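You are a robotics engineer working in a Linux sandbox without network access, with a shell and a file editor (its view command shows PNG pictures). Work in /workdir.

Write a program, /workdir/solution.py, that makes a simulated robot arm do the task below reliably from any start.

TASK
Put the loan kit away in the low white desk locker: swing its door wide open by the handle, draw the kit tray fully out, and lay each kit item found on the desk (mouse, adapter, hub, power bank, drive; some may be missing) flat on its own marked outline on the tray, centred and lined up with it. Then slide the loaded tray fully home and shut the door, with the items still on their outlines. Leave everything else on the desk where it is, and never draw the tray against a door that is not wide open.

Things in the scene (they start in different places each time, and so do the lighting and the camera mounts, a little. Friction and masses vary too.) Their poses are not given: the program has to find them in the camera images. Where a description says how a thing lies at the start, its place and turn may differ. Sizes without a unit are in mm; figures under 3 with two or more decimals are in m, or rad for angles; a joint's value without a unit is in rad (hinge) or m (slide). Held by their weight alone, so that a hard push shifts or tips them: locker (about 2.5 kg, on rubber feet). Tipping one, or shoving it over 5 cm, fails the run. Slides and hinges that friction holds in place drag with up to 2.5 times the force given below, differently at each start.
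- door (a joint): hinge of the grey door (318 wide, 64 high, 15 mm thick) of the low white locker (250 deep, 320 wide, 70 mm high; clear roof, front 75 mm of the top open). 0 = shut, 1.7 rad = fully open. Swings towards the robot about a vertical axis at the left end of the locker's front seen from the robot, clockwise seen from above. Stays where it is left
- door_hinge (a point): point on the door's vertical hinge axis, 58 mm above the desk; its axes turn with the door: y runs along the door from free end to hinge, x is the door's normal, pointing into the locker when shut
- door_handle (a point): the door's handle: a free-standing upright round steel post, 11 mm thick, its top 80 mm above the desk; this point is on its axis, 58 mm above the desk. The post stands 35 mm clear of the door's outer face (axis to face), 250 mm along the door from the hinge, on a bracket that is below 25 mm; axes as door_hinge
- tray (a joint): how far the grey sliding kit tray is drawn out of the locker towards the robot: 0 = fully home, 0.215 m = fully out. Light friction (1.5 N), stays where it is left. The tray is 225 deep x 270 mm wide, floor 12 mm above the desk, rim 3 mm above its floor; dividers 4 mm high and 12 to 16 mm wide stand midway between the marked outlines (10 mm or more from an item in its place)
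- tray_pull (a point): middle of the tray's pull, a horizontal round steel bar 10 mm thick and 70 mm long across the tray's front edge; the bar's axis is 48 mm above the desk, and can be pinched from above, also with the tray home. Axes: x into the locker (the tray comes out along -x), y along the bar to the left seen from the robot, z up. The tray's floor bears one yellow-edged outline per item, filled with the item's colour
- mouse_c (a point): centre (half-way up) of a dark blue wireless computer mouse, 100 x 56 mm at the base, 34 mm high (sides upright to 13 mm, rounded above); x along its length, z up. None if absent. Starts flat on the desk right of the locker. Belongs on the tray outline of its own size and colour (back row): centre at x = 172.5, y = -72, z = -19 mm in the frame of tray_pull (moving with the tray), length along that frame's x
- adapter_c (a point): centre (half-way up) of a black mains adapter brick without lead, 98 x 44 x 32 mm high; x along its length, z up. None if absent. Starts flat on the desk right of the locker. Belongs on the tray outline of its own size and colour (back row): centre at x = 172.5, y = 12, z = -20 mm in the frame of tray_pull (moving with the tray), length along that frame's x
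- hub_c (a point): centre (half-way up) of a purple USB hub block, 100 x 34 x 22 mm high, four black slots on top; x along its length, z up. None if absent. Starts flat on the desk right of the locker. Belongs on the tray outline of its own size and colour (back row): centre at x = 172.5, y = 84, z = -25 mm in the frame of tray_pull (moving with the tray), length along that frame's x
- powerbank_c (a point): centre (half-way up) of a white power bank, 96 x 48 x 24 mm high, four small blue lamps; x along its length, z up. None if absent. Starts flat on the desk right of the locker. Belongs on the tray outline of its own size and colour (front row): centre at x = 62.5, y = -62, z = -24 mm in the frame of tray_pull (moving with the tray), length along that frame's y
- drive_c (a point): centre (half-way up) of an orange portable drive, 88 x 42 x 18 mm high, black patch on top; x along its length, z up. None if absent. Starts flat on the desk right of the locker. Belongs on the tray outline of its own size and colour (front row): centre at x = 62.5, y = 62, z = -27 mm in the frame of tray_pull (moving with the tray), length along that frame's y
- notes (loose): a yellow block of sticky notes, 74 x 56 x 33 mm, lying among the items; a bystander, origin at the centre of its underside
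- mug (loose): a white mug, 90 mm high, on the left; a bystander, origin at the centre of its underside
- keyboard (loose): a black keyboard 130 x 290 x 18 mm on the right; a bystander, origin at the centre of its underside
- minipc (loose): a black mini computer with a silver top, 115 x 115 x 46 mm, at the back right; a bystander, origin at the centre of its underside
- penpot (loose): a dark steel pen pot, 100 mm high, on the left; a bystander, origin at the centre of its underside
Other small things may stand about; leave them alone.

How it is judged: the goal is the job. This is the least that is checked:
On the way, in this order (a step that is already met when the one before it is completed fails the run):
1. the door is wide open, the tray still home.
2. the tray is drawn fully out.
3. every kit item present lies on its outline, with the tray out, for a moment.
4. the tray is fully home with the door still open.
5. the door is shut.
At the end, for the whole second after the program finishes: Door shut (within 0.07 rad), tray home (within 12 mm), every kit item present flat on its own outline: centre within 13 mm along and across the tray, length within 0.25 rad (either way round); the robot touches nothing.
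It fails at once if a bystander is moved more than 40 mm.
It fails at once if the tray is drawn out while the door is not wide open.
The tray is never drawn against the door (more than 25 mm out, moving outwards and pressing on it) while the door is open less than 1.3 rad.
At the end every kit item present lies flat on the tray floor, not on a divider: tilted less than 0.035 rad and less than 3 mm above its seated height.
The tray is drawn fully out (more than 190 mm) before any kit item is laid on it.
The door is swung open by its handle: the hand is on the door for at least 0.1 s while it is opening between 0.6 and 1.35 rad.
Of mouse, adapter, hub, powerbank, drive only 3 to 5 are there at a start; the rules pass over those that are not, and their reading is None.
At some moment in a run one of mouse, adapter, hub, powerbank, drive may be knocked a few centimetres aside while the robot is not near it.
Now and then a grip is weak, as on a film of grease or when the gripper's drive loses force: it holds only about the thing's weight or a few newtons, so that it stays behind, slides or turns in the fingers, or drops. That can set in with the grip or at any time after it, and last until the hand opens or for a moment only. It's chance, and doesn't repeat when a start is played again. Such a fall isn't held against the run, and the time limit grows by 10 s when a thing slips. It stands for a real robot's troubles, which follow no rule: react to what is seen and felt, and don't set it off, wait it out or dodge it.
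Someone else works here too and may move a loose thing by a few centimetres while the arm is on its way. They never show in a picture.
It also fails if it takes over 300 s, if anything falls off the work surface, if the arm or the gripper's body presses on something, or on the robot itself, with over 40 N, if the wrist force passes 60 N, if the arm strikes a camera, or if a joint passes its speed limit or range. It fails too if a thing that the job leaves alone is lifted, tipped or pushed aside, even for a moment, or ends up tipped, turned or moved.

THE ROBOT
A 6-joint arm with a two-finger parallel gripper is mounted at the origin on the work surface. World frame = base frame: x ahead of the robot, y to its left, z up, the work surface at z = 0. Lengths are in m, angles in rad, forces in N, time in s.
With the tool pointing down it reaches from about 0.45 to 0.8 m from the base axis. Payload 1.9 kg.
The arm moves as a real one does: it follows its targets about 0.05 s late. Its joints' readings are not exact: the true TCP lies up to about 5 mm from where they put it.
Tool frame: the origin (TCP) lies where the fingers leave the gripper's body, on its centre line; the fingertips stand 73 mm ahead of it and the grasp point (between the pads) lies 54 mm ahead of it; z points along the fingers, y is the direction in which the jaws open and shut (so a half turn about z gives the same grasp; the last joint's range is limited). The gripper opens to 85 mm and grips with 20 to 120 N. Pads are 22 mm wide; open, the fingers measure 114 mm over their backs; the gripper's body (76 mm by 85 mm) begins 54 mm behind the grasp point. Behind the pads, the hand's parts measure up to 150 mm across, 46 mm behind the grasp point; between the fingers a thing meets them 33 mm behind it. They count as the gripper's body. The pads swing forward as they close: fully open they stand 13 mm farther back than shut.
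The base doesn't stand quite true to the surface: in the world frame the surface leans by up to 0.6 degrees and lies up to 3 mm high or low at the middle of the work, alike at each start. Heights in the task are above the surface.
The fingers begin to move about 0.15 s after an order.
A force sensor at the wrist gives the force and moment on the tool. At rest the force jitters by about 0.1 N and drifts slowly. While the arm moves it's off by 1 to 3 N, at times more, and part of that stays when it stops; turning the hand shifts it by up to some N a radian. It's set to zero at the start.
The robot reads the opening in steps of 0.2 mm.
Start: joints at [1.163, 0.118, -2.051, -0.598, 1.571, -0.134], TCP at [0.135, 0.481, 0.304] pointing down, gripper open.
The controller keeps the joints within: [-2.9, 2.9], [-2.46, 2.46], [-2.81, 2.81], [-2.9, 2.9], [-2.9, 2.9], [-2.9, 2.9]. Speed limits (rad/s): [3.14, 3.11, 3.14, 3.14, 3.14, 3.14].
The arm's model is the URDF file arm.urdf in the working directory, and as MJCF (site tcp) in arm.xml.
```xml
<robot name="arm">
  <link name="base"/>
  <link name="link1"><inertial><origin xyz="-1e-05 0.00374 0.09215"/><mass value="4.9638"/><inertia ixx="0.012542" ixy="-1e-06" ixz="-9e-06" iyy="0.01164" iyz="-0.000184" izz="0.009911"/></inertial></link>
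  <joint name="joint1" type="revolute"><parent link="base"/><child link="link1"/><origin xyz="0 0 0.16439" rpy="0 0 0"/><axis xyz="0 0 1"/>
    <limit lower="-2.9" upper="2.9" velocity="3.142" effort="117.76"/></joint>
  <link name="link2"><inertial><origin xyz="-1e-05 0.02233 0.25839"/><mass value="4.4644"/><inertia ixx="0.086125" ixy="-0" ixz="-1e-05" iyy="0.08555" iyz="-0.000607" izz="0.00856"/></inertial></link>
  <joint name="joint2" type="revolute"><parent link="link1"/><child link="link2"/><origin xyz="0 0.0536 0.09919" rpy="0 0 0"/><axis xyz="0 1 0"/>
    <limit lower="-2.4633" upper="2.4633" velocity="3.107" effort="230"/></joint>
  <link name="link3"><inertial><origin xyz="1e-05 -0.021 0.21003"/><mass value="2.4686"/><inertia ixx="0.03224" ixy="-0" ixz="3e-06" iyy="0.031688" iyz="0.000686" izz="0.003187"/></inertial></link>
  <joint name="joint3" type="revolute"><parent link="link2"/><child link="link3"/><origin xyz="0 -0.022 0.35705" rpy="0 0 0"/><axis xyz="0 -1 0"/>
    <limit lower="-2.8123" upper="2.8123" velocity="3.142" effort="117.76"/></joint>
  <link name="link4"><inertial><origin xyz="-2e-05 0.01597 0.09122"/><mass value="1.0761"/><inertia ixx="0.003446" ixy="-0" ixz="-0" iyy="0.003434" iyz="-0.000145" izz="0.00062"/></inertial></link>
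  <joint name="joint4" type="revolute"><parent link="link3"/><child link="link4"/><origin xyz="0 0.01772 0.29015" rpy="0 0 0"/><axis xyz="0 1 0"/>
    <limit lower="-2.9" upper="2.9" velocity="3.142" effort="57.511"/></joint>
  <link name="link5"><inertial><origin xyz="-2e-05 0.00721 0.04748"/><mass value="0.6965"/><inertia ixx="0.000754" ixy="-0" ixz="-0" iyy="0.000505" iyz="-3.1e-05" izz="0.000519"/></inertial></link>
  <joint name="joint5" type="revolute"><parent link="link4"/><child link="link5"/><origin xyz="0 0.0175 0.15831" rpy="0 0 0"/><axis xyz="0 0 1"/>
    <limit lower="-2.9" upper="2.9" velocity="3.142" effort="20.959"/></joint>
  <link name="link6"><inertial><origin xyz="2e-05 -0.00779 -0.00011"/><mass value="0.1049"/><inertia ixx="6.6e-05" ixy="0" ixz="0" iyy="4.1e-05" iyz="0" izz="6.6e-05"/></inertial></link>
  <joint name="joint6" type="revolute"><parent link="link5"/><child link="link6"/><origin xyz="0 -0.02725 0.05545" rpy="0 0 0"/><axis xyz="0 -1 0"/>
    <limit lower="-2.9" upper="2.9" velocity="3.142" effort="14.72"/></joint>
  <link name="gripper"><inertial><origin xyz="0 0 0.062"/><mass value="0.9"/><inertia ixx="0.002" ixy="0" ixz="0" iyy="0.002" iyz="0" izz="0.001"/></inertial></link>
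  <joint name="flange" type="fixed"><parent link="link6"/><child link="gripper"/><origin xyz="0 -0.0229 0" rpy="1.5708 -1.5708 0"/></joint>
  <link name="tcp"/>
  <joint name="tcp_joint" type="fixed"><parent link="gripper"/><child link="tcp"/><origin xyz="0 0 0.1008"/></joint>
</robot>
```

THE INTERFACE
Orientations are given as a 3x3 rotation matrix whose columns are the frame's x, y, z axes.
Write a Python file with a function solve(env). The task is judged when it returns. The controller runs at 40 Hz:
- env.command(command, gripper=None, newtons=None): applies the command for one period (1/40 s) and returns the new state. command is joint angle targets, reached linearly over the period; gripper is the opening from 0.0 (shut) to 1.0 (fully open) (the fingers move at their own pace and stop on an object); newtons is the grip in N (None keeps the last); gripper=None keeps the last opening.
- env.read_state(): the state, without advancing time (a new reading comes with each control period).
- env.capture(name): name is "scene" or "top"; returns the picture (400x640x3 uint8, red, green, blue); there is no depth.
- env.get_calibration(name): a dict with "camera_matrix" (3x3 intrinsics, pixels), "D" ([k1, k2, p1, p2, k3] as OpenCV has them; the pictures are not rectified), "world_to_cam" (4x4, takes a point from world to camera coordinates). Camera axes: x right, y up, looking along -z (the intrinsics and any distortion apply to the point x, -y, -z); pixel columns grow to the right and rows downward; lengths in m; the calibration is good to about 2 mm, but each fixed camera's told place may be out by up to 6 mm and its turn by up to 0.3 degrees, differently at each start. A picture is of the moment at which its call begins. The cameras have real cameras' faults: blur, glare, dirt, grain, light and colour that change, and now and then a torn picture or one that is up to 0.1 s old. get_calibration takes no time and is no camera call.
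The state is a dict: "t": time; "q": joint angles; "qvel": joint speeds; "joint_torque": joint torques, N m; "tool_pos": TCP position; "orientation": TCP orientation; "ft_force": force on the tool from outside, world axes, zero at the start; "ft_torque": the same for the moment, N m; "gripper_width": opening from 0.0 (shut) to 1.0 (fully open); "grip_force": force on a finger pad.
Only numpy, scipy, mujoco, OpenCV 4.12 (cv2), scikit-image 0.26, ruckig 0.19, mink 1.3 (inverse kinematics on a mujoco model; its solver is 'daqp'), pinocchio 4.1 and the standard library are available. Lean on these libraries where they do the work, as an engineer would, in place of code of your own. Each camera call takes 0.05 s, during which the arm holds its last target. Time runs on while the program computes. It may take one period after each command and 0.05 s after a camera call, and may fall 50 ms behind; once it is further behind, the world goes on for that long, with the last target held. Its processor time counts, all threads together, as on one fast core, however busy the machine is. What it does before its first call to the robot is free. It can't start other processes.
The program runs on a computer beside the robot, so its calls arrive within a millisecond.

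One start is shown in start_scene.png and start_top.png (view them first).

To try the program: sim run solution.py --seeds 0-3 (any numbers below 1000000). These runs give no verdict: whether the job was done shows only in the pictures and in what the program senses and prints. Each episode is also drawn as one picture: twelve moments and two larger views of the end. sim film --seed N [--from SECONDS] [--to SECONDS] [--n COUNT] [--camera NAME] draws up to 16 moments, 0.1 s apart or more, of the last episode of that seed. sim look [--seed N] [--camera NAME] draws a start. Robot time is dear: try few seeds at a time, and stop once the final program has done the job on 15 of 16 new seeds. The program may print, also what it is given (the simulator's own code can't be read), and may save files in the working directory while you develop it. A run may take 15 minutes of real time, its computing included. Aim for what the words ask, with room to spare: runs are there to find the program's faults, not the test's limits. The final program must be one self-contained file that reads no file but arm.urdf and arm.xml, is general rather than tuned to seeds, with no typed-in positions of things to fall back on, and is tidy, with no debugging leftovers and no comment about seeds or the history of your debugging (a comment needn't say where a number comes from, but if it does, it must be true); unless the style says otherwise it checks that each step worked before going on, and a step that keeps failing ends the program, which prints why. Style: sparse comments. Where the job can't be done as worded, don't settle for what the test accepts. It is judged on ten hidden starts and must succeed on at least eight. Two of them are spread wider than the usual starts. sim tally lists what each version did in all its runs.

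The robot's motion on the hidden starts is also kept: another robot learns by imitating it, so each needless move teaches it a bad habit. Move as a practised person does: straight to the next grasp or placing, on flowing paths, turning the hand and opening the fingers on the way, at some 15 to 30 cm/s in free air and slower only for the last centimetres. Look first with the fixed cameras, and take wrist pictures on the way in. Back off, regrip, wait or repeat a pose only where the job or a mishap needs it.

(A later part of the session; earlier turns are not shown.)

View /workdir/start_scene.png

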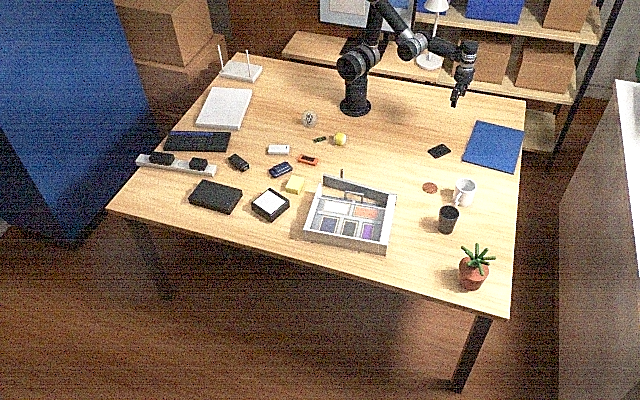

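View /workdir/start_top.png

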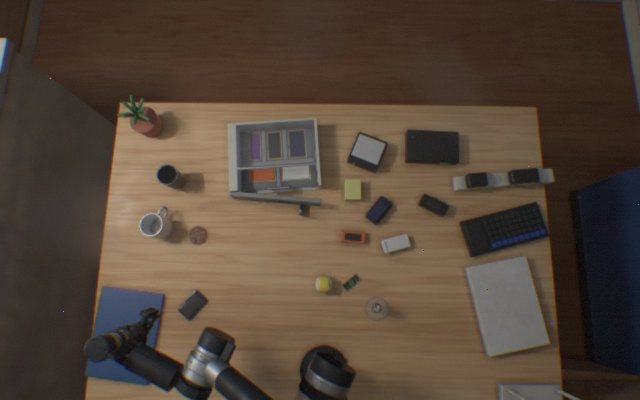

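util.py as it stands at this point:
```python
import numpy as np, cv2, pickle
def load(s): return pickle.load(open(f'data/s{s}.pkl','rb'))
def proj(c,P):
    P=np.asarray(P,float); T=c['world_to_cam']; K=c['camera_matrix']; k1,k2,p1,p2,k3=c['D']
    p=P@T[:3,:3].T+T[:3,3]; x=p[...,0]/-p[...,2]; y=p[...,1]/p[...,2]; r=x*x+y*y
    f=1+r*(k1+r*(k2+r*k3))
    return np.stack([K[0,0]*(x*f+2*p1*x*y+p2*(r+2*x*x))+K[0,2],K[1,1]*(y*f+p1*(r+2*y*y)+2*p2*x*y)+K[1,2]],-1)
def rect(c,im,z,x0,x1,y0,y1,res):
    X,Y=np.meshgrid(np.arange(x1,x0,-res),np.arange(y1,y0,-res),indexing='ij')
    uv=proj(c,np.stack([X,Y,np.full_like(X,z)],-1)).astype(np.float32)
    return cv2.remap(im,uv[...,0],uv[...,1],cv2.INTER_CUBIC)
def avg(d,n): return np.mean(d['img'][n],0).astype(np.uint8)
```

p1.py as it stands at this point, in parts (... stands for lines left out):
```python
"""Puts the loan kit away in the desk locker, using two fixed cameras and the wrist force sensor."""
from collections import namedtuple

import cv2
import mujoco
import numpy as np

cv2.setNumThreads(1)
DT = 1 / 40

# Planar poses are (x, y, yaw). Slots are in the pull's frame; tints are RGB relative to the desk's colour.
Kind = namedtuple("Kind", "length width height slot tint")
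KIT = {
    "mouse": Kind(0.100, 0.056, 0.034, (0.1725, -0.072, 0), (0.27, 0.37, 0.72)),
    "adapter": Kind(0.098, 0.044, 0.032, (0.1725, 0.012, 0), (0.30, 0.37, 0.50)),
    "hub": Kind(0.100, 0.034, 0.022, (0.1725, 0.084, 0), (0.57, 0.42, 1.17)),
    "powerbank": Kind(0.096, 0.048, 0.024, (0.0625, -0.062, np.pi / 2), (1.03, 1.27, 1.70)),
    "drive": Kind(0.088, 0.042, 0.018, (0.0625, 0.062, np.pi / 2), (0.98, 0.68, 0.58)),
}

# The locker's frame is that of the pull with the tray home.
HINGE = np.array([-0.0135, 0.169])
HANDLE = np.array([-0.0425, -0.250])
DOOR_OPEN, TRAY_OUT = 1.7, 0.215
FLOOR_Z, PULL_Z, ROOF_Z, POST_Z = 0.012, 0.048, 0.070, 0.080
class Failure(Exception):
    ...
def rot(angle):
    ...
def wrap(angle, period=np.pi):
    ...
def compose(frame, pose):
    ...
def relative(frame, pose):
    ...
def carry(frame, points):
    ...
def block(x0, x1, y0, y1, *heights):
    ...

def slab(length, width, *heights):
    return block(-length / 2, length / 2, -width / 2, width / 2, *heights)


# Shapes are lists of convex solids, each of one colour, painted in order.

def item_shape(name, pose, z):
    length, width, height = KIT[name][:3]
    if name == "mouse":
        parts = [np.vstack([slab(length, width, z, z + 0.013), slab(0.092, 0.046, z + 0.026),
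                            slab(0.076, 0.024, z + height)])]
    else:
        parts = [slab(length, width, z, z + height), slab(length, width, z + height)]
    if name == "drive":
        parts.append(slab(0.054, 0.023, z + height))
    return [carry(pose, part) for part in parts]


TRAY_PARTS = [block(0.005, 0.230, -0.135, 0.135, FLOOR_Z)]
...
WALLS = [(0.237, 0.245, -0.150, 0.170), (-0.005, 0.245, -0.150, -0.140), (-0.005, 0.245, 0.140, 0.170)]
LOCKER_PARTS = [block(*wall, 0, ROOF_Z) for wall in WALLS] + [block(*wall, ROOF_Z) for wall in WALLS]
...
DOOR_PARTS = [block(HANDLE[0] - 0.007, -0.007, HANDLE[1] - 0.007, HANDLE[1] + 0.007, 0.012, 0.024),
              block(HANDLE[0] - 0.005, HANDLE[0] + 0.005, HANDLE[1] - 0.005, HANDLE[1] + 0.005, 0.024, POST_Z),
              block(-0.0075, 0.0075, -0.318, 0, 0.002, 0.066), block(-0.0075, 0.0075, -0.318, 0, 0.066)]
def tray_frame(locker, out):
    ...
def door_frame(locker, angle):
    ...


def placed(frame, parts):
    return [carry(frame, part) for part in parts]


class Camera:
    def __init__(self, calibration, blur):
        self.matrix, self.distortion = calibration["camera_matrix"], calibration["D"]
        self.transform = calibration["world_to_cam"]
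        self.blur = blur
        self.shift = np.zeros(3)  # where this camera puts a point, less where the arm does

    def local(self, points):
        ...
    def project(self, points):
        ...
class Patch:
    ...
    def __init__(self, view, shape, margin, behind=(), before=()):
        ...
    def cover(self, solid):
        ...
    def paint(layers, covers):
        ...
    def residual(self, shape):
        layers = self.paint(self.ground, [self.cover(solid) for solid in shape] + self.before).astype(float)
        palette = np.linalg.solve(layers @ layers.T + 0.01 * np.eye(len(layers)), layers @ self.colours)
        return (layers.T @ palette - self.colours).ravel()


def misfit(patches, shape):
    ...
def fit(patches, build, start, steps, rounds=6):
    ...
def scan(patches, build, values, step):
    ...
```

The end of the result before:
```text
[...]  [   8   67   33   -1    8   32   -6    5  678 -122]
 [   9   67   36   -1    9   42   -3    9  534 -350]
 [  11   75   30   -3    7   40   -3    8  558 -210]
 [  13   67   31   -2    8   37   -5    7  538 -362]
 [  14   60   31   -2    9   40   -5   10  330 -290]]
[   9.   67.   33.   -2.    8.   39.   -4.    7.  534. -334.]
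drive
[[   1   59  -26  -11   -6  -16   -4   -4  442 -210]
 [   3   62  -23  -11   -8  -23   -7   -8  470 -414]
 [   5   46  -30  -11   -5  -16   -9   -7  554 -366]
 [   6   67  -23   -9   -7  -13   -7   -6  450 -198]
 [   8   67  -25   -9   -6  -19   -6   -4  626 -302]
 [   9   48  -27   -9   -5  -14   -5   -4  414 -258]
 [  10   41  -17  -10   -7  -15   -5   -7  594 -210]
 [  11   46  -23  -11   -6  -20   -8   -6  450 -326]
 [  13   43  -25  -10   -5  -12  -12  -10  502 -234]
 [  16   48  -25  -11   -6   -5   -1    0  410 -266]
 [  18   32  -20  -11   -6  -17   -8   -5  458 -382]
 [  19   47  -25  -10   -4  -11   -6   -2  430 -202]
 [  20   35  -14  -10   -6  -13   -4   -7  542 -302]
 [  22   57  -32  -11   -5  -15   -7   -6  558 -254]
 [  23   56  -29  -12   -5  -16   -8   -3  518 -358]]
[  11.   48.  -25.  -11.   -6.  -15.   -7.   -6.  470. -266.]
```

```bash
cd /workdir; python3 - <<'E'
s=open('p1.py').read()
s=s.replace("import cv2\nimport mujoco\nimport numpy as np\n","import cv2\nimport mink\nimport mujoco\nimport numpy as np\nimport ruckig\n")
s=s.replace("tints are RGB relative to the desk's colour","tints are in the channels of View.image")
for a,b in (("(0.27, 0.37, 0.72)","(52, -12, -16)"),("(0.30, 0.37, 0.50)","(34, -3, -20)"),("(0.57, 0.42, 1.17)","(47, -38, -8)"),("(1.03, 1.27, 1.70)","(35, -3, 8)"),("(0.98, 0.68, 0.58)","(-21, -10, -6)")): s=s.replace(a,b)
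open('p1.py','w').write(s)
E
cat > p2.py <<'E'


CELL = 0.004
STENCIL = 21
TURNS = np.arange(0, np.pi, np.pi / 18)
CHANNELS = 100 * np.float32([[-1, 0, 1], [-0.5, 1, -0.5], [0.1, 0.1, 0.1]])


def grid(x0, x1, y0, y1, z, border=0):
    x, y = ((np.arange(-border, round((b - a) / CELL) + border + 1)) * CELL + a for a, b in ((x0, x1), (y0, y1)))
    return np.stack(np.broadcast_arrays(x[:, None], y, z), -1)


def tints(rgb):
    return cv2.transform(cv2.log(rgb + 30), CHANNELS)


class View:
    """A picture as two hue channels and a weak brightness channel, all relative to the desk, so shadows count little."""

    def __init__(self, camera, picture, arm_spheres):
        self.camera = camera
        self.image = tints(cv2.GaussianBlur(picture.astype(np.float32), (5, 5), 0.7))
        desk = np.median(self.sample(self.image, grid(0.1, 0.8, -0.5, 0.6, 0)[::5, ::5]), (0, 1))
        desk[0] = min(desk[0], -27)  # an overexposed desk loses its hue
        self.image -= desk
        self.clear = np.ones(picture.shape[:2], np.uint8)
        centres, radii = arm_spheres[:, :3], arm_spheres[:, 3]
        radii = radii * camera.matrix[0, 0] / -camera.local(centres)[:, 2]
        for (u, v), radius in zip(camera.project(centres), radii):
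            cv2.circle(self.clear, (round(u), round(v)), round(radius), 0, -1)

    def sample(self, layer, points):
        return cv2.remap(layer, self.camera.project(points), None, cv2.INTER_LINEAR)

    def sees(self, points):
        return self.sample(self.clear, points).mean()

    def likeness(self, name, points):
        colours = self.sample(self.image, points)
        distance = {other: np.square((colours - np.float32(kind.tint)) / np.float32([22, 16, 10])).sum(-1)
                    for other, kind in KIT.items()}
        nearest = distance[name] <= np.min(list(distance.values()), 0)
        own = np.clip(2.4 - 2 * distance[name], 0, 1)
        return own * np.where(nearest, np.float32(1), np.float32(0.3)) * self.sample(self.clear, points)


@lru_cache(maxsize=None)
def stencils(camera, name):
    """Matched filters for an item's silhouette at every turn, on a plane FLOOR_Z above its base."""
    eye = np.linalg.inv(camera.transform)[:3, 3]
    axis = camera.transform[2, :3]
    lean = -axis[:2] / axis[2] * eye[2] / (eye[2] - FLOOR_Z)
    result = []
    for turn in TURNS:
        masks = []
        for solid in item_shape(name, np.array([0, 0, turn]), -FLOOR_Z):
            corners = ((solid[:, :2] + solid[:, 2:] * lean) / CELL + STENCIL)[:, ::-1]
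            mask = np.zeros((2 * STENCIL + 1,) * 2, np.float32)
            masks.append(cv2.fillConvexPoly(mask, cv2.convexHull((corners * 16).astype(np.int32)), 1, shift=4))
        inside = cv2.erode(masks[0], cv2.getStructuringElement(cv2.MORPH_CROSS, (3, 3)))
        if name == "drive":
            inside *= 1 - masks[-1]
        ring = cv2.dilate(masks[0], None, iterations=3) - cv2.dilate(masks[0], None)
        result.append(inside / inside.sum() - ring / ring.sum())
    return result


class Scene:
    """What is known of the desk: the locker's pose, its two joints and the items' poses."""

    def __init__(self, views):
        self.door, self.out, self.items = 0.0, 0.0, {}
        self.find_locker(views)
        self.find_door(views, 0, 0.6)
        self.find_items(views)

    @property
    def tray(self):
        return tray_frame(self.locker, self.out)

    def slot(self, name):
        return compose(self.tray, np.array(KIT[name].slot))

    def support(self, pose):
        x, y, _ = relative(self.locker, pose)
        if 0.070 < x < 0.245 and -0.150 < y < 0.170:
            return ROOF_Z
        return FLOOR_Z if 0 < x + self.out < 0.230 and abs(y) < 0.135 else 0.0

    def find_locker(self, views):
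        points = grid(0.02, 0.23, -0.125, 0.125, FLOOR_Z)
        pattern = np.full(points.shape, (38, 0, -5), np.float32)
        for kind in KIT.values():
            along, across = np.abs((points[..., :2] - kind.slot[:2]) @ rot(kind.slot[2])).transpose(2, 0, 1)
            pattern[(along < kind.length / 2) & (across < kind.width / 2)] = kind.tint
        area, matches = grid(0.35, 1.05, -0.45, 0.60, FLOOR_Z), []
        for yaw in np.arange(-0.6, 0.61, 0.06):
            frame = np.array([0, 0, yaw])
            flat = views[0].sample(views[0].image, carry(frame, area))
            _, score, _, (j, i) = cv2.minMaxLoc(cv2.matchTemplate(
                flat * np.float32([1, 1, 3]), pattern * np.float32([1, 1, 3]), cv2.TM_CCOEFF_NORMED))
            matches.append((score, compose(frame, area[i, j] - points[0, 0])))
        score, pose = max(matches, key=lambda match: match[0])
        self.dbg = score
        if score < 0.4:
            raise Failure("the locker is not to be seen")

        def build(frame):
            return placed(frame, TRAY_PARTS + LOCKER_PARTS)

        poses = []
        for view in views:
            patches = [Patch(view, [carry(pose, block(0.02, 0.245, -0.15, 0.17, FLOOR_Z, ROOF_Z))], 4)]
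            starts = [pose + (dx, dy, 0) for dx in np.linspace(-0.02, 0.02, 5) for dy in (-0.01, 0, 0.01)]
            start = min(starts, key=lambda frame: np.square(misfit(patches, build(frame))).sum())
            pose = fit(patches, build, start, [0.001, 0.001, 0.007], 8)
            poses.append(pose)
        centres = [carry(pose, [0.12, 0, 0]) for pose in poses]
        centre = 0.72 * centres[0] + 0.28 * centres[1]
        for view, seen in zip(views, centres):
            view.camera.shift += seen - centre
        self.locker = compose(centre + (0, 0, 0.6 * poses[0][2] + 0.4 * poses[1][2]), np.array([-0.12, 0, 0]))

    def furniture(self):
        return placed(self.tray, TRAY_PARTS) + placed(self.locker, LOCKER_PARTS)

    def item_shapes(self, but=None):
        return [solid for name, pose in self.items.items() if name != but
                for solid in item_shape(name, pose, self.support(pose))]

    def find_door(self, views, low, high):
        def build(angle):
            return placed(door_frame(self.locker, angle[0]), DOOR_PARTS)

        angles = np.arange(low, high, 0.025)
        sweep = [solid for angle in np.linspace(low, high, 5) for solid in build([angle])]
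        self.door = scan([Patch(view, sweep, 4, self.furniture()) for view in views], build, angles, 0.004)

    def find_tray(self, views, low, high):
        def build(out):
            return placed(tray_frame(self.locker, out[0]), TRAY_PARTS)

        cover = placed(self.locker, LOCKER_PARTS) + placed(door_frame(self.locker, self.door), DOOR_PARTS)
        patches = [Patch(view, build([low]) + build([high]), 3, before=cover) for view in views]
        self.out = scan(patches, build, np.arange(low, high, 0.008), 0.001)

    def find_items(self, views):
        for name in KIT:
            if name not in self.items:
                self.find_item(views, name, [(0.20, 0.82, -0.62, self.locker[1] - 0.14, 0.0)])

    def find_item(self, views, name, areas, tries=2):
        """Searches areas (x0, x1, y0, y1, height of the ground) and records the item's pose if it is there."""
        best, found = 0.2, None
        for *bounds, z in areas:
            points = grid(*bounds, z + FLOOR_Z, STENCIL)
            centres = points[STENCIL:-STENCIL, STENCIL:-STENCIL, :2]
            maps = [view.likeness(name, points) for view in views]
            scores = np.array([[cv2.matchTemplate(likeness, stencil, cv2.TM_CCORR)
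                                for stencil in stencils(view.camera, name)] for view, likeness in zip(views, maps)])
            scores = (scores.max(0) + scores.mean(0)) / 2 * (np.linalg.norm(centres, axis=-1) < 0.85)
            for _ in range(tries):
                turn, i, j = np.unravel_index(scores.argmax(), scores.shape)
                if scores[turn, i, j] < 0.3:
                    break
                pose, explained = self.fit_item(views, name, np.append(centres[i, j], TURNS[turn]))
                LOG.append((name, round(float(scores[turn, i, j]), 2), np.round(explained, 2).tolist(), pose.round(3).tolist()))
                explained = np.mean(explained)
                if scores[turn, i, j] * explained > best:
                    best, found = scores[turn, i, j] * explained, pose
                scores[:, np.linalg.norm(centres - centres[i, j], axis=-1) < 0.04] = 0
        if found is not None:
            self.items[name] = found
        return found is not None

    def fit_item(self, views, name, start):
        z = self.support(start)

        def build(pose):
            return item_shape(name, pose, z)

        others = self.furniture() + placed(door_frame(self.locker, self.door), DOOR_PARTS) + self.item_shapes(name)
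        patches = [Patch(view, build(start), 5, others) for view in views]
        pose = fit(patches, build, start, [0.001, 0.001, 0.03])
        return pose, [1 - np.square(p.residual(build(pose))).sum() / (1+np.square(p.residual([])).sum()) for p in patches]
LOG = []
E
sed -i 's/^from collections import namedtuple/from collections import namedtuple\nfrom functools import lru_cache/' p1.py
cat p1.py p2.py > vis.py; cat > t4.py <<'E'
from vis import *
from util import load
import time,sys
T={0:'mhd',1:'mahpd',2:'mhpd',3:'mhpd',4:'mahp',5:'mad',6:'ahpd',7:'ahp',8:'mhpd',9:'mahpd',10:'mpd',11:'mahpd',12:'map',13:'ahpd',14:'mahp',15:'map',16:'mpd',17:'mhp',18:'mahpd',19:'mhd',20:'apd',21:'mahpd',22:'mahpd',23:'mhpd'}
for s in range(24):
    d=load(s);t=time.time();LOG.clear()
    vs=[View(Camera(d['cal'][n],b),d['img'][n][0],np.zeros((0,4))) for n,b in(('top',1.5),('scene',1.0))]
    t1=time.time();S=Scene(vs)
    print(s,'OK' if ''.join(n[0] for n in S.items)==T[s] else 'BAD '+T[s],round(S.dbg,2),S.locker.round(3),round(S.door,3),round(t1-t,3),round(time.time()-t,2))
    print('    ',' '.join(f"{'' if l[0][0] in T[s] else '!'}{l[0][0]}:{l[1]}{l[2]}" + ('' if l[0][0] in T[s] and l[1]>.6 else str(l[3][:2])) for l in LOG))
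E
OPENBLAS_NUM_THREADS=1 python3 t4.py
```

```text
0 BAD mhd 0.74 [0.558 0.153 0.059] 0.16 0.013 0.62
     m:0.69[0.93, 0.76] m:0.33[0.73, 0.57][0.692, -0.186] !a:0.61[0.59, 0.27][0.65, -0.558] !a:0.5[0.66, 0.36][0.471, -0.515] h:0.88[0.96, 0.89] h:0.48[0.67, 0.83][0.588, -0.285] !p:0.5[0.75, 0.46][0.299, -0.516] !p:0.46[0.45, 0.46][0.638, -0.473] d:0.83[0.89, 0.58] d:0.53[-0.26, 0.54][0.643, -0.047]
1 OK 0.78 [0.595 0.223 0.179] 0.041 0.013 0.63
     m:0.76[0.9, 0.72] m:0.39[0.48, 0.65][0.46, -0.351] a:0.76[0.9, 0.58] a:0.67[0.74, 0.43] h:0.89[0.96, 0.84] h:0.46[0.68, 0.47][0.544, -0.241] p:0.93[0.94, 0.84] p:0.72[0.66, 0.44] d:0.84[0.88, 0.46] d:0.35[0.32, 0.26][0.449, -0.176]
2 BAD mhpd 0.77 [0.557 0.176 0.07 ] 0.117 0.011 0.6
     m:0.63[0.9, 0.71] m:0.3[0.52, 0.5][0.507, -0.252] !a:0.63[0.58, 0.42][0.517, -0.518] !a:0.59[0.47, 0.27][0.659, -0.543] h:0.7[0.97, 0.75] h:0.36[0.8, 0.57][0.355, -0.344] p:0.91[0.95, 0.83] p:0.73[0.59, 0.48] d:0.8[0.86, 0.59] d:0.5[0.29, 0.21][0.21, -0.08]
3 BAD mhpd 0.76 [0.522 0.118 0.129] 0.002 0.008 0.59
     m:0.62[0.92, 0.78] m:0.3[0.57, 0.45][0.53, -0.256] !a:0.57[0.56, 0.3][0.654, -0.556] !a:0.46[0.65, 0.23][0.458, -0.518] h:0.7[0.96, 0.83] h:0.36[0.84, 0.73][0.437, -0.168] p:0.92[0.95, 0.71] p:0.79[0.64, 0.54] d:0.68[0.84, 0.69] d:0.41[0.09, 0.06][0.429, -0.323]
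4 OK 0.79 [0.615 0.034 0.064] 0.121 0.012 0.6
     m:0.71[0.92, 0.75] m:0.4[0.62, 0.56][0.492, -0.316] a:0.79[0.91, 0.58] a:0.56[0.67, 0.17][0.646, -0.569] h:0.74[0.95, 0.82] h:0.38[0.66, 0.84][0.384, -0.443] p:0.87[0.95, 0.76] p:0.81[0.56, 0.52] !d:0.52[0.17, 0.49][0.399, -0.552] !d:0.51[-0.18, 0.29][0.685, -0.188]
5 BAD mad 0.76 [0.613 0.094 0.092] 0.002 0.007 0.59
     m:0.64[0.9, 0.74] m:0.32[0.59, 0.54][0.6, -0.248] a:0.78[0.87, 0.61] a:0.57[0.48, 0.33][0.648, -0.555] !p:0.71[0.49, 0.37][0.768, -0.21] !p:0.57[0.59, 0.5][0.797, -0.211] d:0.69[0.81, 0.71] d:0.44[0.23, 0.1][0.33, -0.308]
6 OK 0.78 [0.624 0.099 0.11 ] 0.192 0.012 0.57
     a:0.84[0.89, 0.72] a:0.58[0.59, 0.46][0.487, -0.496] h:0.76[0.96, 0.84] h:0.4[0.71, 0.62][0.559, -0.348] p:0.84[0.94, 0.88] p:0.75[0.64, 0.48] d:0.69[0.86, 0.66] d:0.43[0.48, 0.18][0.628, -0.405]
7 OK 0.78 [0.557 0.236 0.089] 0.032 0.01 0.63
     a:0.81[0.94, 0.63] a:0.62[0.72, 0.58] h:0.81[0.97, 0.86] h:0.39[0.85, 0.75][0.49, -0.104] p:0.91[0.96, 0.88] p:0.78[0.61, 0.55] !d:0.44[0.39, 0.17][0.499, -0.42] !d:0.4[0.26, 0.19][0.35, -0.383]
8 BAD mhpd 0.75 [0.588 0.106 0.15 ] 0.176 0.008 0.61
     m:0.68[0.93, 0.75] m:0.31[0.76, 0.6][0.524, -0.268] !a:0.59[0.6, 0.26][0.501, -0.474] !a:0.57[0.68, 0.16][0.654, -0.558] h:0.8[0.97, 0.84] h:0.39[0.81, 0.72][0.507, -0.152] p:0.85[0.92, 0.86] p:0.52[0.77, 0.54][0.301, -0.52] d:0.72[0.89, 0.73] d:0.54[-0.26, 0.04][0.678, -0.069]
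9 OK 0.74 [0.536 0.154 0.109] 0.187 0.011 0.6
     m:0.65[0.9, 0.74] a:0.68[0.84, 0.6] a:0.65[0.6, 0.34] h:0.79[0.94, 0.8] h:0.4[0.46, 0.64][0.68, -0.15] p:0.92[0.94, 0.75] p:0.77[0.57, 0.51] d:0.63[0.81, 0.59] d:0.59[0.18, 0.31][0.579, -0.039]
10 BAD mpd 0.78 [0.657 0.096 0.073] 0.098 0.01 0.55
     m:0.65[0.91, 0.73] m:0.31[0.51, 0.4][0.43, -0.32] !a:0.6[0.62, 0.38][0.487, -0.462] !a:0.6[0.6, 0.28][0.651, -0.558] p:0.94[0.96, 0.89] p:0.82[0.61, 0.55] d:0.68[0.89, 0.6] d:0.52[0.3, 0.12][0.708, -0.109]
11 BAD mahpd 0.7 [0.615 0.154 0.151] 0.025 0.006 0.56
     a:0.74[0.87, 0.71] a:0.71[0.93, 0.63] h:0.54[0.96, 0.87][0.338, -0.27] p:0.83[0.94, 0.91] p:0.74[0.48, 0.51] d:0.58[0.31, 0.16][0.657, -0.044] d:0.5[0.25, 0.16][0.783, -0.274]
12 BAD map 0.78 [0.543 0.219 0.082] 0.049 0.008 0.58
     m:0.59[0.89, 0.84][0.508, -0.045] m:0.31[0.42, 0.34][0.45, -0.558] a:0.88[0.91, 0.72] a:0.65[0.76, 0.49] p:0.99[0.96, 0.92] p:0.7[0.67, 0.44] !d:0.47[0.61, 0.49][0.226, -0.469] !d:0.37[0.22, 0.16][0.238, -0.088]
13 OK 0.81 [0.609 0.032 0.09 ] -0.002 0.01 0.57
     a:0.75[0.85, 0.62] a:0.63[0.62, 0.36] h:0.8[0.94, 0.86] h:0.42[0.57, 0.81][0.416, -0.265] p:0.92[0.94, 0.91] p:0.77[0.47, 0.55] d:0.77[0.86, 0.6] d:0.39[0.21, 0.13][0.711, -0.477]
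14 OK 0.8 [0.578 0.126 0.168] 0.129 0.007 0.58
     m:0.62[0.91, 0.76] a:0.65[0.68, 0.37] a:0.64[0.88, 0.65] h:0.68[0.96, 0.83] h:0.35[0.71, 0.56][0.509, -0.192] p:0.95[0.94, 0.89] p:0.54[0.78, 0.57][0.302, -0.513] !d:0.42[0.4, 0.43][0.309, -0.427] !d:0.42[0.34, 0.32][0.314, -0.193]
15 OK 0.77 [0.603 0.142 0.063] 0.115 0.009 0.59
     m:0.72[0.93, 0.83] m:0.4[0.64, 0.7][0.44, -0.028] a:0.85[0.93, 0.67] a:0.65[0.75, 0.46] p:0.96[0.96, 0.91] p:0.8[0.65, 0.54] !d:0.43[0.19, 0.06][0.233, -0.085] !d:0.35[0.36, 0.24][0.225, -0.234]
16 BAD mpd 0.75 [0.611 0.173 0.098] 0.124 0.007 0.58
     m:0.64[0.91, 0.83] m:0.41[0.36, 0.36][0.417, -0.576] !a:0.64[0.7, 0.59][0.773, -0.303] !a:0.62[0.72, 0.51][0.433, -0.459] p:0.92[0.95, 0.89] p:0.78[0.66, 0.5] d:0.88[0.9, 0.54] d:0.37[0.6, 0.49][0.272, -0.465]
17 BAD mhp 0.81 [0.597 0.186 0.105] 0.019 0.012 0.62
     m:0.69[0.91, 0.68] m:0.39[0.31, 0.28][0.427, -0.587] !a:0.59[0.78, 0.19][0.501, -0.51] !a:0.59[0.64, 0.14][0.65, -0.555] h:0.8[0.97, 0.71] h:0.41[0.69, 0.47][0.627, -0.136] p:0.93[0.96, 0.51] p:0.84[0.63, 0.53] !d:0.39[0.43, 0.42][0.225, -0.233] !d:0.38[0.59, 0.61][0.21, -0.472]
18 OK 0.73 [0.591 0.119 0.149] 0.145 0.01 0.58
     m:0.7[0.92, 0.81] m:0.34[0.65, 0.56][0.344, -0.256] a:0.78[0.93, 0.64] a:0.65[0.73, 0.39] h:0.82[0.97, 0.85] h:0.41[0.72, 0.6][0.455, -0.236] p:0.95[0.96, 0.89] p:0.83[0.63, 0.61] d:0.74[0.85, 0.64] d:0.53[0.61, 0.5][0.272, -0.457]
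19 BAD mhd 0.79 [0.596 0.104 0.131] 0.09 0.007 0.57
     m:0.7[0.92, 0.79] m:0.37[0.48, 0.52][0.444, -0.327] !a:0.65[0.71, 0.43][0.483, -0.461] !a:0.58[0.65, 0.26][0.655, -0.557] h:0.82[0.96, 0.88] h:0.42[0.91, 0.73][0.596, -0.143] !p:0.73[0.53, 0.47][0.753, -0.173] !p:0.56[0.59, 0.4][0.787, -0.169] d:0.76[0.93, 0.76] d:0.53[0.08, 0.17][0.472, -0.397]
20 OK 0.75 [0.624 0.063 0.122] 0.075 0.012 0.51
     a:0.79[0.92, 0.59] a:0.67[0.69, 0.4] p:0.96[0.96, 0.91] p:0.71[0.53, 0.51] d:0.78[0.85, 0.61] d:0.48[0.58, 0.49][0.195, -0.485]
21 OK 0.8 [0.609 0.18  0.07 ] 0.12 0.007 0.58
     m:0.71[0.92, 0.82] m:0.44[0.37, 0.29][0.421, -0.555] a:0.83[0.93, 0.71] a:0.67[0.61, 0.4] h:0.83[0.96, 0.81] h:0.4[0.78, 0.63][0.664, -0.248] p:0.95[0.96, 0.91] p:0.8[0.65, 0.56] d:0.91[0.9, 0.55] d:0.46[0.62, 0.47][0.28, -0.458]
22 BAD mahpd 0.74 [0.609 0.106 0.135] 0.075 0.008 0.52
     m:0.61[0.91, 0.73] a:0.62[0.72, 0.53] a:0.59[0.67, 0.47][0.485, -0.46] p:0.84[0.96, 0.83] p:0.78[0.65, 0.5] d:0.59[0.85, 0.62][0.56, -0.251] d:0.52[0.57, 0.31][0.252, -0.467]
23 BAD mhpd 0.81 [0.571 0.23  0.068] 0.125 0.006 0.56
     m:0.68[0.93, 0.76] m:0.3[0.2, 0.26][0.448, -0.608] !a:0.66[0.72, 0.34][0.498, -0.505] !a:0.59[0.65, 0.23][0.649, -0.564] h:0.82[0.95, 0.83] h:0.46[0.85, 0.55][0.596, -0.26] p:0.96[0.95, 0.9] p:0.79[0.4, 0.53] d:0.7[0.83, 0.46] d:0.41[0.21, 0.19][0.58, -0.465]
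```

```bash
cd /workdir; python3 - <<'E'
s=open('p1.py').read()
s=s.replace('''def item_shape(name, pose, z):''','''def item_shape(name, pose, z, growth=(0, 0)):''')
s=s.replace('''    return [carry(pose, part) for part in parts]

''','''    return [carry(pose, part * (1 + growth[0] / length, 1 + growth[1] / width, 1)) for part in parts]

''',1)
s=s.replace("def __init__(self, calibration, blur):","def __init__(self, calibration, blur, weight):").replace("self.blur = blur","self.blur, self.weight = blur, weight")
s=s.replace("return (layers.T @ palette - self.colours).ravel()","return self.camera.weight * (layers.T @ palette - self.colours).ravel()")
open('p1.py','w').write(s)
s=open('p2.py').read()
a=s.index("        colours = self.sample(self.image, points)\n");b=s.index("@lru_cache")
s=s[:a]+'''        colours, tint = self.sample(self.image, points) * np.float32([1, 1, 2]), np.multiply(KIT[name].tint, [1, 1, 2])
        along = colours @ np.float32(tint / np.linalg.norm(tint))
        agreement = along / (np.linalg.norm(colours, axis=-1) + 1e-3)
        likeness = np.clip((agreement - 0.75) / 0.2, 0, 1) * np.clip(along / np.linalg.norm(tint) / 0.8, 0, 1)
        return np.float32(likeness * self.sample(self.clear, points))


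'''+s[b:]
s=s.replace("tries=2","tries=4")
s=s.replace('''        pose = fit(patches, build, start, [0.001, 0.001, 0.03])
''','''        pose = fit(patches, build, [*start, 0, 0], [0.001, 0.001, 0.03, 0.002, 0.002])
''').replace("return item_shape(name, pose, z)","return item_shape(name, pose, z, pose[3:])").replace("Patch(view, build(start), 5","Patch(view, item_shape(name, start, z), 5").replace("explained, pose\n","explained, pose[:3]\n")
open('p2.py','w').write(s)
E
cat p1.py p2.py > vis.py; cat > t4.py <<'E'
from vis import *
from util import load
import time,sys
T={0:'mhd',1:'mahpd',2:'mhpd',3:'mhpd',4:'mahp',5:'mad',6:'ahpd',7:'ahp',8:'mhpd',9:'mahpd',10:'mpd',11:'mahpd',12:'map',13:'ahpd',14:'mahp',15:'map',16:'mpd',17:'mhp',18:'mahpd',19:'mhd',20:'apd',21:'mahpd',22:'mahpd',23:'mhpd'}
A={n:[] for n in KIT}
for s in range(24):
    d=load(s);t=time.time();LOG.clear()
    vs=[View(Camera(d['cal'][n],b,w),d['img'][n][0],np.zeros((0,4))) for n,b,w in(('top',1.5,1),('scene',1.2,.6))]
    Scene.item_shapes=lambda *a:[]
    S=Scene(vs)
    for n in KIT:
        c=sorted([l for l in LOG if l[0]==n],key=lambda l:-sum(l[2]))
        A[n].append(f"{s} {'+' if n[0] in T[s] else '-'} "+' | '.join(f"{l[1]} {l[2]} {l[3][3]*1000:.0f},{l[3][4]*1000:.0f}" for l in c if sum(l[2])>.8))
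for n in A: print(n);print('\n'.join(A[n]))
E
OPENBLAS_NUM_THREADS=1 python3 t4.py
```

```text
mouse
0 + 0.51 [0.97, 0.89] -4,-22 | 0.88 [0.97, 0.85] -7,-7 | 0.44 [0.92, 0.44] 26,35
1 + 0.88 [0.96, 0.76] -8,-8 | 0.56 [0.91, 0.71] -5,-17 | 0.62 [0.9, 0.6] 21,43 | 0.51 [0.63, 0.76] 2,-10
2 + 0.48 [0.97, 0.79] -2,-23 | 0.87 [0.94, 0.79] -8,-7 | 0.48 [0.6, 0.58] 5,25 | 0.5 [0.56, 0.27] 47,-4
3 + 0.52 [0.98, 0.88] -2,-22 | 0.85 [0.97, 0.87] -7,-8 | 0.44 [0.73, 0.67] 8,36
4 + 0.5 [0.97, 0.84] -3,-22 | 0.88 [0.95, 0.78] -7,-5 | 0.56 [0.94, 0.55] -5,-14 | 0.48 [0.68, 0.15] 23,-7
5 + 0.85 [0.95, 0.82] -9,-7 | 0.56 [0.92, 0.6] -8,-13 | 0.45 [0.79, 0.54] 13,28
6 - 0.55 [0.97, 0.85] -1,-24 | 0.58 [0.91, 0.66] -3,-16 | 0.46 [0.75, 0.67] 18,46
7 - 0.5 [0.97, 0.85] -2,-23 | 0.59 [0.94, 0.57] -6,-14 | 0.53 [0.84, 0.56] 20,28 | 0.51 [0.85, 0.48] 2,45
8 + 0.42 [0.98, 0.85] -1,-23 | 0.85 [0.97, 0.82] -7,-7 | 0.42 [0.84, 0.65] 13,38
9 + 0.87 [0.94, 0.82] -6,-7 | 0.46 [0.89, 0.58] -8,-16 | 0.47 [0.69, 0.47] 9,40
10 + 0.87 [0.96, 0.81] -8,-7 | 0.48 [0.92, 0.64] 38,33 | 0.48 [0.79, 0.54] 18,32 | 0.5 [0.61, 0.24] 40,-6
11 + 0.77 [0.95, 0.84] -7,-7 | 0.4 [0.9, 0.68] 45,-33 | 0.38 [0.94, 0.63] -4,-15 | 0.37 [0.74, 0.77] -6,48
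12 + 0.81 [0.92, 0.91] -7,-6 | 0.58 [0.9, 0.72] -5,-17 | 0.58 [0.88, 0.72] 20,45 | 0.55 [0.54, 0.4] 47,-3
13 - 0.54 [0.94, 0.86] -0,-22 | 0.5 [0.89, 0.54] -1,-15 | 0.44 [0.65, 0.45] 7,20
14 + 0.88 [0.96, 0.82] -7,-6 | 0.51 [0.92, 0.76] -6,-14 | 0.47 [0.57, 0.72] -1,-9 | 0.49 [0.57, 0.3] 18,-3
15 + 0.9 [0.96, 0.9] -6,-4 | 0.58 [0.92, 0.76] -4,-15 | 0.58 [0.89, 0.66] 20,43 | 0.53 [0.84, 0.62] 3,44
16 + 0.86 [0.95, 0.86] -9,-2 | 0.48 [0.83, 0.64] 24,24 | 0.51 [0.83, 0.63] 16,35 | 0.55 [0.56, 0.41] 46,-4
17 + 0.86 [0.96, 0.77] -8,-7 | 0.41 [0.98, 0.68] -1,-23 | 0.46 [0.92, -0.08] 17,36
18 + 0.89 [0.96, 0.87] -6,-6 | 0.54 [0.95, 0.67] -6,-13 | 0.5 [0.89, 0.42] 22,29
19 + 0.5 [0.97, 0.9] -1,-22 | 0.88 [0.97, 0.87] -9,-6 | 0.47 [0.93, 0.64] 22,42
20 - 0.55 [0.92, 0.62] -4,-15 | 0.54 [0.68, 0.44] 10,15
21 + 0.56 [0.98, 0.88] -0,-23 | 0.87 [0.96, 0.87] -7,-5 | 0.55 [0.92, 0.84] -4,-15 | 0.55 [0.61, 0.43] 45,-4
22 + 0.86 [0.97, 0.84] -9,-8 | 0.46 [0.84, 0.63] 21,27 | 0.48 [0.76, 0.64] -8,28
23 + 0.47 [0.97, 0.85] -2,-21 | 0.88 [0.96, 0.82] -7,-6 | 0.42 [0.79, 0.66] 4,48
adapter
0 - 0.78 [0.96, 0.71] -11,-4 | 0.48 [0.94, 0.37] 22,22 | 0.5 [0.9, 0.35] 26,21 | 0.61 [0.54, 0.3] 7,5
1 + 0.78 [0.97, 0.7] -11,-3 | 0.83 [0.93, 0.71] -9,-12 | 0.56 [0.77, 0.58] -1,21 | 0.62 [0.43, 0.44] -23,2
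2 - 0.81 [0.95, 0.69] -13,-0 | 0.57 [0.66, 0.64] -7,34 | 0.45 [0.75, 0.29] 14,11
3 - 0.82 [0.97, 0.78] -13,-4 | 0.51 [0.69, 0.67] -9,34 | 0.56 [0.51, 0.36] -4,7
4 + 0.51 [0.89, 0.77] 7,41 | 0.75 [0.95, 0.69] -11,-1 | 0.71 [0.95, 0.55] -8,-8 | 0.56 [0.68, 0.28] 24,5
5 + 0.76 [0.94, 0.71] -14,-3 | 0.67 [0.92, 0.63] -11,-7 | 0.57 [0.74, 0.65] -7,30 | 0.57 [0.46, 0.46] -15,11
6 + 0.81 [0.91, 0.75] -7,-8 | 0.54 [0.65, 0.72] -0,37 | 0.48 [0.75, 0.4] 16,14 | 0.62 [0.53, 0.35] 25,3
7 + 0.59 [0.94, 0.87] 13,36 | 0.85 [0.96, 0.67] -9,-8 | 0.54 [0.89, 0.54] 17,30 | 0.59 [0.65, 0.29] 13,6
8 - 0.79 [0.96, 0.72] -11,-3 | 0.46 [0.79, 0.75] -15,-4 | 0.56 [0.82, 0.68] -6,41
9 + 0.82 [0.94, 0.72] -11,-3 | 0.79 [0.88, 0.58] -6,-4 | 0.57 [0.66, 0.54] -7,38 | 0.58 [0.51, 0.32] 39,3
10 - 0.58 [0.94, 0.78] 11,37 | 0.78 [0.96, 0.69] -14,-2 | 0.6 [0.77, 0.67] -6,34 | 0.62 [0.62, 0.39] 18,4
11 + 0.94 [0.94, 0.76] -13,-3 | 0.81 [0.96, 0.7] -8,-10 | 0.59 [0.77, 0.7] 1,45 | 0.65 [0.59, 0.45] 23,3
12 + 0.85 [0.92, 0.82] -9,-10 | 0.68 [0.9, 0.77] -12,-0 | 0.57 [0.76, 0.64] 2,23 | 0.63 [0.43, 0.47] -20,4
13 + 0.72 [0.89, 0.6] -3,-7 | 0.6 [0.7, 0.61] -3,36 | 0.47 [0.87, 0.41] 19,15
14 + 0.74 [0.96, 0.72] -11,-3 | 0.75 [0.93, 0.67] -9,-8 | 0.53 [0.82, 0.38] 9,19
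15 + 0.57 [0.91, 0.88] 14,34 | 0.78 [0.96, 0.77] -12,1 | 0.87 [0.94, 0.75] -8,-8
16 - 0.53 [0.84, 0.84] 12,27 | 0.69 [0.95, 0.67] -14,4 | 0.49 [0.87, 0.46] 19,30 | 0.65 [0.4, 0.55] -17,8
17 - 0.79 [0.97, 0.7] -13,-1 | 0.52 [0.87, 0.66] -3,39 | 0.54 [0.82, 0.46] -3,46
18 + 0.82 [0.95, 0.77] -12,-0 | 0.85 [0.95, 0.66] -9,-6 | 0.53 [0.93, 0.39] 14,27
19 - 0.82 [0.97, 0.78] -14,-1 | 0.59 [0.83, 0.69] 3,45 | 0.44 [0.93, 0.54] 12,10 | 0.56 [0.57, 0.33] 7,5
20 + 0.77 [0.94, 0.61] -8,-8 | 0.44 [0.9, 0.56] 22,16 | 0.49 [0.72, 0.7] -1,27 | 0.59 [0.62, 0.34] 16,7
21 + 0.81 [0.94, 0.77] -8,-8 | 0.78 [0.96, 0.72] -13,1 | 0.51 [0.77, 0.74] -4,27 | 0.67 [0.61, 0.51] 34,3
22 + 0.57 [0.93, 0.85] 14,41 | 0.83 [0.97, 0.74] -15,-4 | 0.63 [0.83, 0.81] -17,-8
23 - 0.8 [0.96, 0.73] -12,-0 | 0.52 [0.81, 0.72] -11,41 | 0.42 [0.77, 0.48] 11,-0 | 0.63 [0.64, 0.31] 16,7
hub
0 + 0.92 [0.98, 0.9] -8,-4 | 0.46 [0.96, 0.83] -13,8 | 0.48 [0.58, 0.75] 6,-5
1 + 0.96 [0.97, 0.86] -9,-5 | 0.47 [0.97, 0.59] 32,-15 | 0.48 [0.65, 0.5] -3,-5 | 0.48 [0.33, 0.5] 34,-2
2 + 0.89 [0.97, 0.79] -7,-6 | 0.48 [0.94, 0.8] -14,10 | 0.49 [0.93, 0.67] 41,-13 | 0.48 [0.66, 0.51] 11,-5
3 + 0.91 [0.98, 0.86] -8,-6 | 0.44 [0.94, 0.64] 37,-14 | 0.49 [0.77, 0.75] 1,-6 | 0.44 [0.36, 0.52] 31,-9
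4 + 0.91 [0.97, 0.82] -8,-5 | 0.45 [0.95, 0.78] -12,11 | 0.44 [0.94, 0.72] 44,-14
5 - 0.5 [0.95, 0.79] -15,8 | 0.49 [0.96, 0.65] 45,-17 | 0.34 [0.94, 0.45] 11,-15
6 + 0.89 [0.97, 0.88] -7,-7 | 0.45 [0.93, 0.66] 36,-12 | 0.47 [0.66, 0.63] 8,-9 | 0.45 [0.32, 0.5] 33,-8
7 + 0.92 [0.98, 0.9] -7,-6 | 0.38 [0.95, 0.84] 38,-12 | 0.45 [0.62, 0.61] 8,-7
8 + 0.91 [0.98, 0.87] -6,-6 | 0.48 [0.96, 0.83] -12,9 | 0.46 [0.94, 0.76] 42,-13 | 0.45 [0.4, 0.55] 30,-8
9 + 0.93 [0.96, 0.81] -8,-4 | 0.51 [0.94, 0.79] -12,8 | 0.48 [0.89, 0.64] 38,-15 | 0.47 [0.85, 0.58] 10,-1
10 - 0.46 [0.96, 0.78] -14,9 | 0.44 [0.96, 0.63] 44,-14 | 0.49 [0.95, 0.52] 25,-14
11 + 0.85 [0.98, 0.91] -7,-7 | 0.47 [0.93, 0.71] 40,-17 | 0.44 [0.65, 0.75] 9,-9 | 0.43 [0.63, 0.67] 13,-6
12 - 0.52 [0.9, 0.88] -12,11 | 0.51 [0.96, 0.69] 32,-16 | 0.44 [0.96, 0.67] 48,-15
13 + 0.94 [0.95, 0.87] -5,-5 | 0.49 [0.91, 0.78] 34,-16 | 0.48 [0.52, 0.82] 3,-2 | 0.47 [0.38, 0.5] 20,-9
14 + 0.91 [0.97, 0.86] -7,-6 | 0.53 [0.96, 0.72] 41,-15 | 0.46 [0.62, 0.53] 6,-8
15 - 0.51 [0.96, 0.86] -13,12 | 0.5 [0.96, 0.69] 37,-15 | 0.44 [0.89, 0.7] 44,-15 | 0.3 [0.72, 0.31] 35,-13
16 - 0.47 [0.95, 0.8] -12,15 | 0.46 [0.94, 0.69] 40,-12 | 0.37 [0.95, 0.61] 45,-13
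17 + 0.51 [0.97, 0.77] -12,11 | 0.9 [0.99, 0.73] -7,-6 | 0.47 [0.88, 0.69] 36,-15 | 0.46 [0.48, 0.39] 22,-7
18 + 0.93 [0.98, 0.89] -7,-7 | 0.59 [0.95, 0.86] -12,11 | 0.51 [0.95, 0.79] 30,-14 | 0.47 [0.59, 0.53] 21,-8
19 + 0.93 [0.97, 0.9] -6,-6 | 0.48 [0.97, 0.86] -13,12 | 0.47 [0.95, 0.73] 43,-14 | 0.51 [0.81, 0.73] 3,-7
20 - 0.53 [0.96, 0.71] 37,-14 | 0.34 [0.74, 0.31] 31,-12
21 + 0.94 [0.98, 0.85] -6,-7 | 0.46 [0.97, 0.81] -12,12 | 0.46 [0.94, 0.59] 34,-11 | 0.48 [0.67, 0.66] 2,-5
22 + 0.37 [0.97, 0.82] -15,8 | 0.7 [0.82, 0.91] -9,-4 | 0.48 [0.96, 0.74] 37,-14 | 0.42 [0.96, 0.74] 46,-15
23 + 0.94 [0.98, 0.83] -7,-4 | 0.55 [0.96, 0.8] -13,11 | 0.5 [0.71, 0.76] 42,-18 | 0.5 [0.74, 0.54] 6,-6
powerbank
0 - 0.5 [0.96, 0.64] 34,29 | 0.41 [0.9, 0.57] 38,29 | 0.46 [0.67, 0.46] -48,-8
1 + 0.53 [0.97, 0.81] 33,26 | 0.92 [0.96, 0.81] -6,-9 | 0.71 [0.83, 0.7] 5,31 | 0.54 [0.91, 0.29] -11,20
2 + 0.91 [0.96, 0.87] -6,-7 | 0.53 [0.96, 0.8] 29,32 | 0.73 [0.76, 0.73] 9,33 | 0.58 [0.82, 0.46] 7,22
3 + 0.53 [0.96, 0.8] 32,28 | 0.9 [0.96, 0.74] -8,-5 | 0.79 [0.82, 0.64] 11,27 | 0.57 [0.87, 0.38] 6,24
4 + 0.86 [0.96, 0.76] -5,-3 | 0.74 [0.72, 0.72] 3,30 | 0.52 [0.89, 0.47] -7,29 | 0.48 [0.95, 0.33] 38,31
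5 - 0.52 [0.97, 0.6] 28,27 | 0.57 [0.91, 0.55] 5,25 | 0.71 [0.69, 0.62] -9,26 | 0.49 [0.51, 0.33] 19,-12
6 + 0.83 [0.94, 0.73] -6,-6 | 0.44 [0.91, 0.61] 32,30 | 0.54 [0.89, 0.45] -10,31 | 0.75 [0.7, 0.62] 1,21
7 + 0.9 [0.97, 0.61] -1,0 | 0.77 [0.82, 0.62] 10,26 | 0.51 [0.92, 0.52] 39,24 | 0.58 [0.89, 0.31] 5,22
8 + 0.83 [0.94, 0.85] -5,-3 | 0.5 [0.96, 0.78] 37,27 | 0.43 [0.83, 0.76] -4,-2 | 0.39 [0.96, 0.55] 37,24
9 + 0.53 [0.97, 0.87] 35,28 | 0.91 [0.95, 0.84] -7,-9 | 0.76 [0.69, 0.75] 6,31 | 0.54 [0.83, 0.48] -9,29
10 + 0.94 [0.97, 0.91] -7,-4 | 0.51 [0.97, 0.75] 31,32 | 0.81 [0.83, 0.65] 10,31 | 0.59 [0.85, 0.4] 3,22
11 + 0.8 [0.96, 0.91] -9,-4 | 0.45 [0.88, 0.77] 30,32 | 0.73 [0.64, 0.82] 3,34 | 0.53 [0.9, 0.46] 7,23
12 + 0.97 [0.96, 0.94] -5,-4 | 0.53 [0.97, 0.73] 22,25 | 0.71 [0.76, 0.6] -1,18 | 0.55 [0.58, 0.56] 26,-4
13 + 0.91 [0.95, 0.91] -6,-4 | 0.51 [0.93, 0.82] 42,30 | 0.54 [0.88, 0.44] -11,32 | 0.77 [0.5, 0.67] 1,18
14 + 0.94 [0.95, 0.92] -6,-6 | 0.53 [0.97, 0.75] 31,21 | 0.49 [0.9, 0.56] 35,20 | 0.48 [0.73, 0.49] -46,-2
15 + 0.94 [0.96, 0.93] -6,-5 | 0.8 [0.82, 0.65] 6,26 | 0.55 [0.89, 0.37] -6,26 | 0.55 [0.81, 0.45] -12,20
16 + 0.91 [0.96, 0.92] -7,-3 | 0.54 [0.9, 0.47] -7,30 | 0.77 [0.8, 0.56] 7,18 | 0.55 [0.86, 0.46] -10,23
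17 + 0.5 [0.96, 0.73] 42,26 | 0.83 [0.97, 0.54] 0,5 | 0.71 [0.82, 0.56] 7,22 | 0.56 [0.82, 0.48] 4,17
18 + 0.94 [0.96, 0.93] -7,-4 | 0.83 [0.83, 0.68] 6,26 | 0.55 [0.89, 0.35] -4,25 | 0.55 [0.82, 0.34] -8,22
19 - 0.51 [0.97, 0.78] 32,31 | 0.73 [0.71, 0.63] -3,24 | 0.56 [0.91, 0.38] 6,21 | 0.43 [0.7, 0.5] -48,-5
20 + 0.93 [0.97, 0.91] -3,-3 | 0.52 [0.95, 0.74] 23,29 | 0.7 [0.7, 0.72] -2,26 | 0.55 [0.85, 0.46] 6,17
21 + 0.94 [0.97, 0.91] -5,-3 | 0.52 [0.97, 0.76] 30,27 | 0.8 [0.86, 0.74] 8,30 | 0.57 [0.91, 0.62] 8,31
22 + 0.81 [0.96, 0.81] 0,0 | 0.52 [0.93, 0.69] 23,30 | 0.76 [0.79, 0.58] 9,23 | 0.57 [0.76, 0.34] 3,13
23 + 0.95 [0.96, 0.89] -4,-2 | 0.76 [0.64, 0.81] 13,41 | 0.61 [0.77, 0.53] 7,21 | 0.51 [0.6, 0.65] 9,-2
drive
0 + 0.84 [0.9, 0.56] -1,-0 | 0.33 [0.72, 0.61] 48,42 | 0.33 [0.34, 0.59] -41,-20
1 + 0.86 [0.91, 0.38] -5,-4
2 + 0.81 [0.88, 0.56] -1,1 | 0.31 [0.38, 0.46] -37,-19
3 + 0.77 [0.91, 0.62] -3,-3
4 - 0.33 [0.55, 0.75] 48,16 | 0.45 [0.68, 0.34] 15,23 | 0.4 [0.49, 0.48] 47,26
5 + 0.73 [0.91, 0.66] -5,-6
6 + 0.78 [0.88, 0.61] -2,-1
7 - 
8 + 0.83 [0.92, 0.67] -4,-3 | 0.37 [0.88, 0.71] 43,7 | 0.36 [0.55, 0.31] 34,-11
9 + 0.36 [0.87, 0.74] 48,13 | 0.77 [0.86, 0.52] -3,-6 | 0.39 [0.38, 0.49] -38,-13
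10 + 0.32 [0.85, 0.62] 47,7 | 0.77 [0.92, 0.54] -2,-4
11 + 0.61 [0.89, 0.58] -3,-3
12 - 
13 + 0.79 [0.86, 0.29] -4,-4
14 - 
15 - 
16 + 0.85 [0.92, 0.52] -4,-5
17 - 
18 + 0.82 [0.9, 0.6] -4,-6
19 + 0.85 [0.94, 0.72] -2,-3
20 + 0.79 [0.87, 0.58] -2,-1
21 + 0.86 [0.92, 0.51] -2,-3
22 + 0.82 [0.91, 0.55] -5,-6
23 + 0.79 [0.9, 0.36] -3,-3
```

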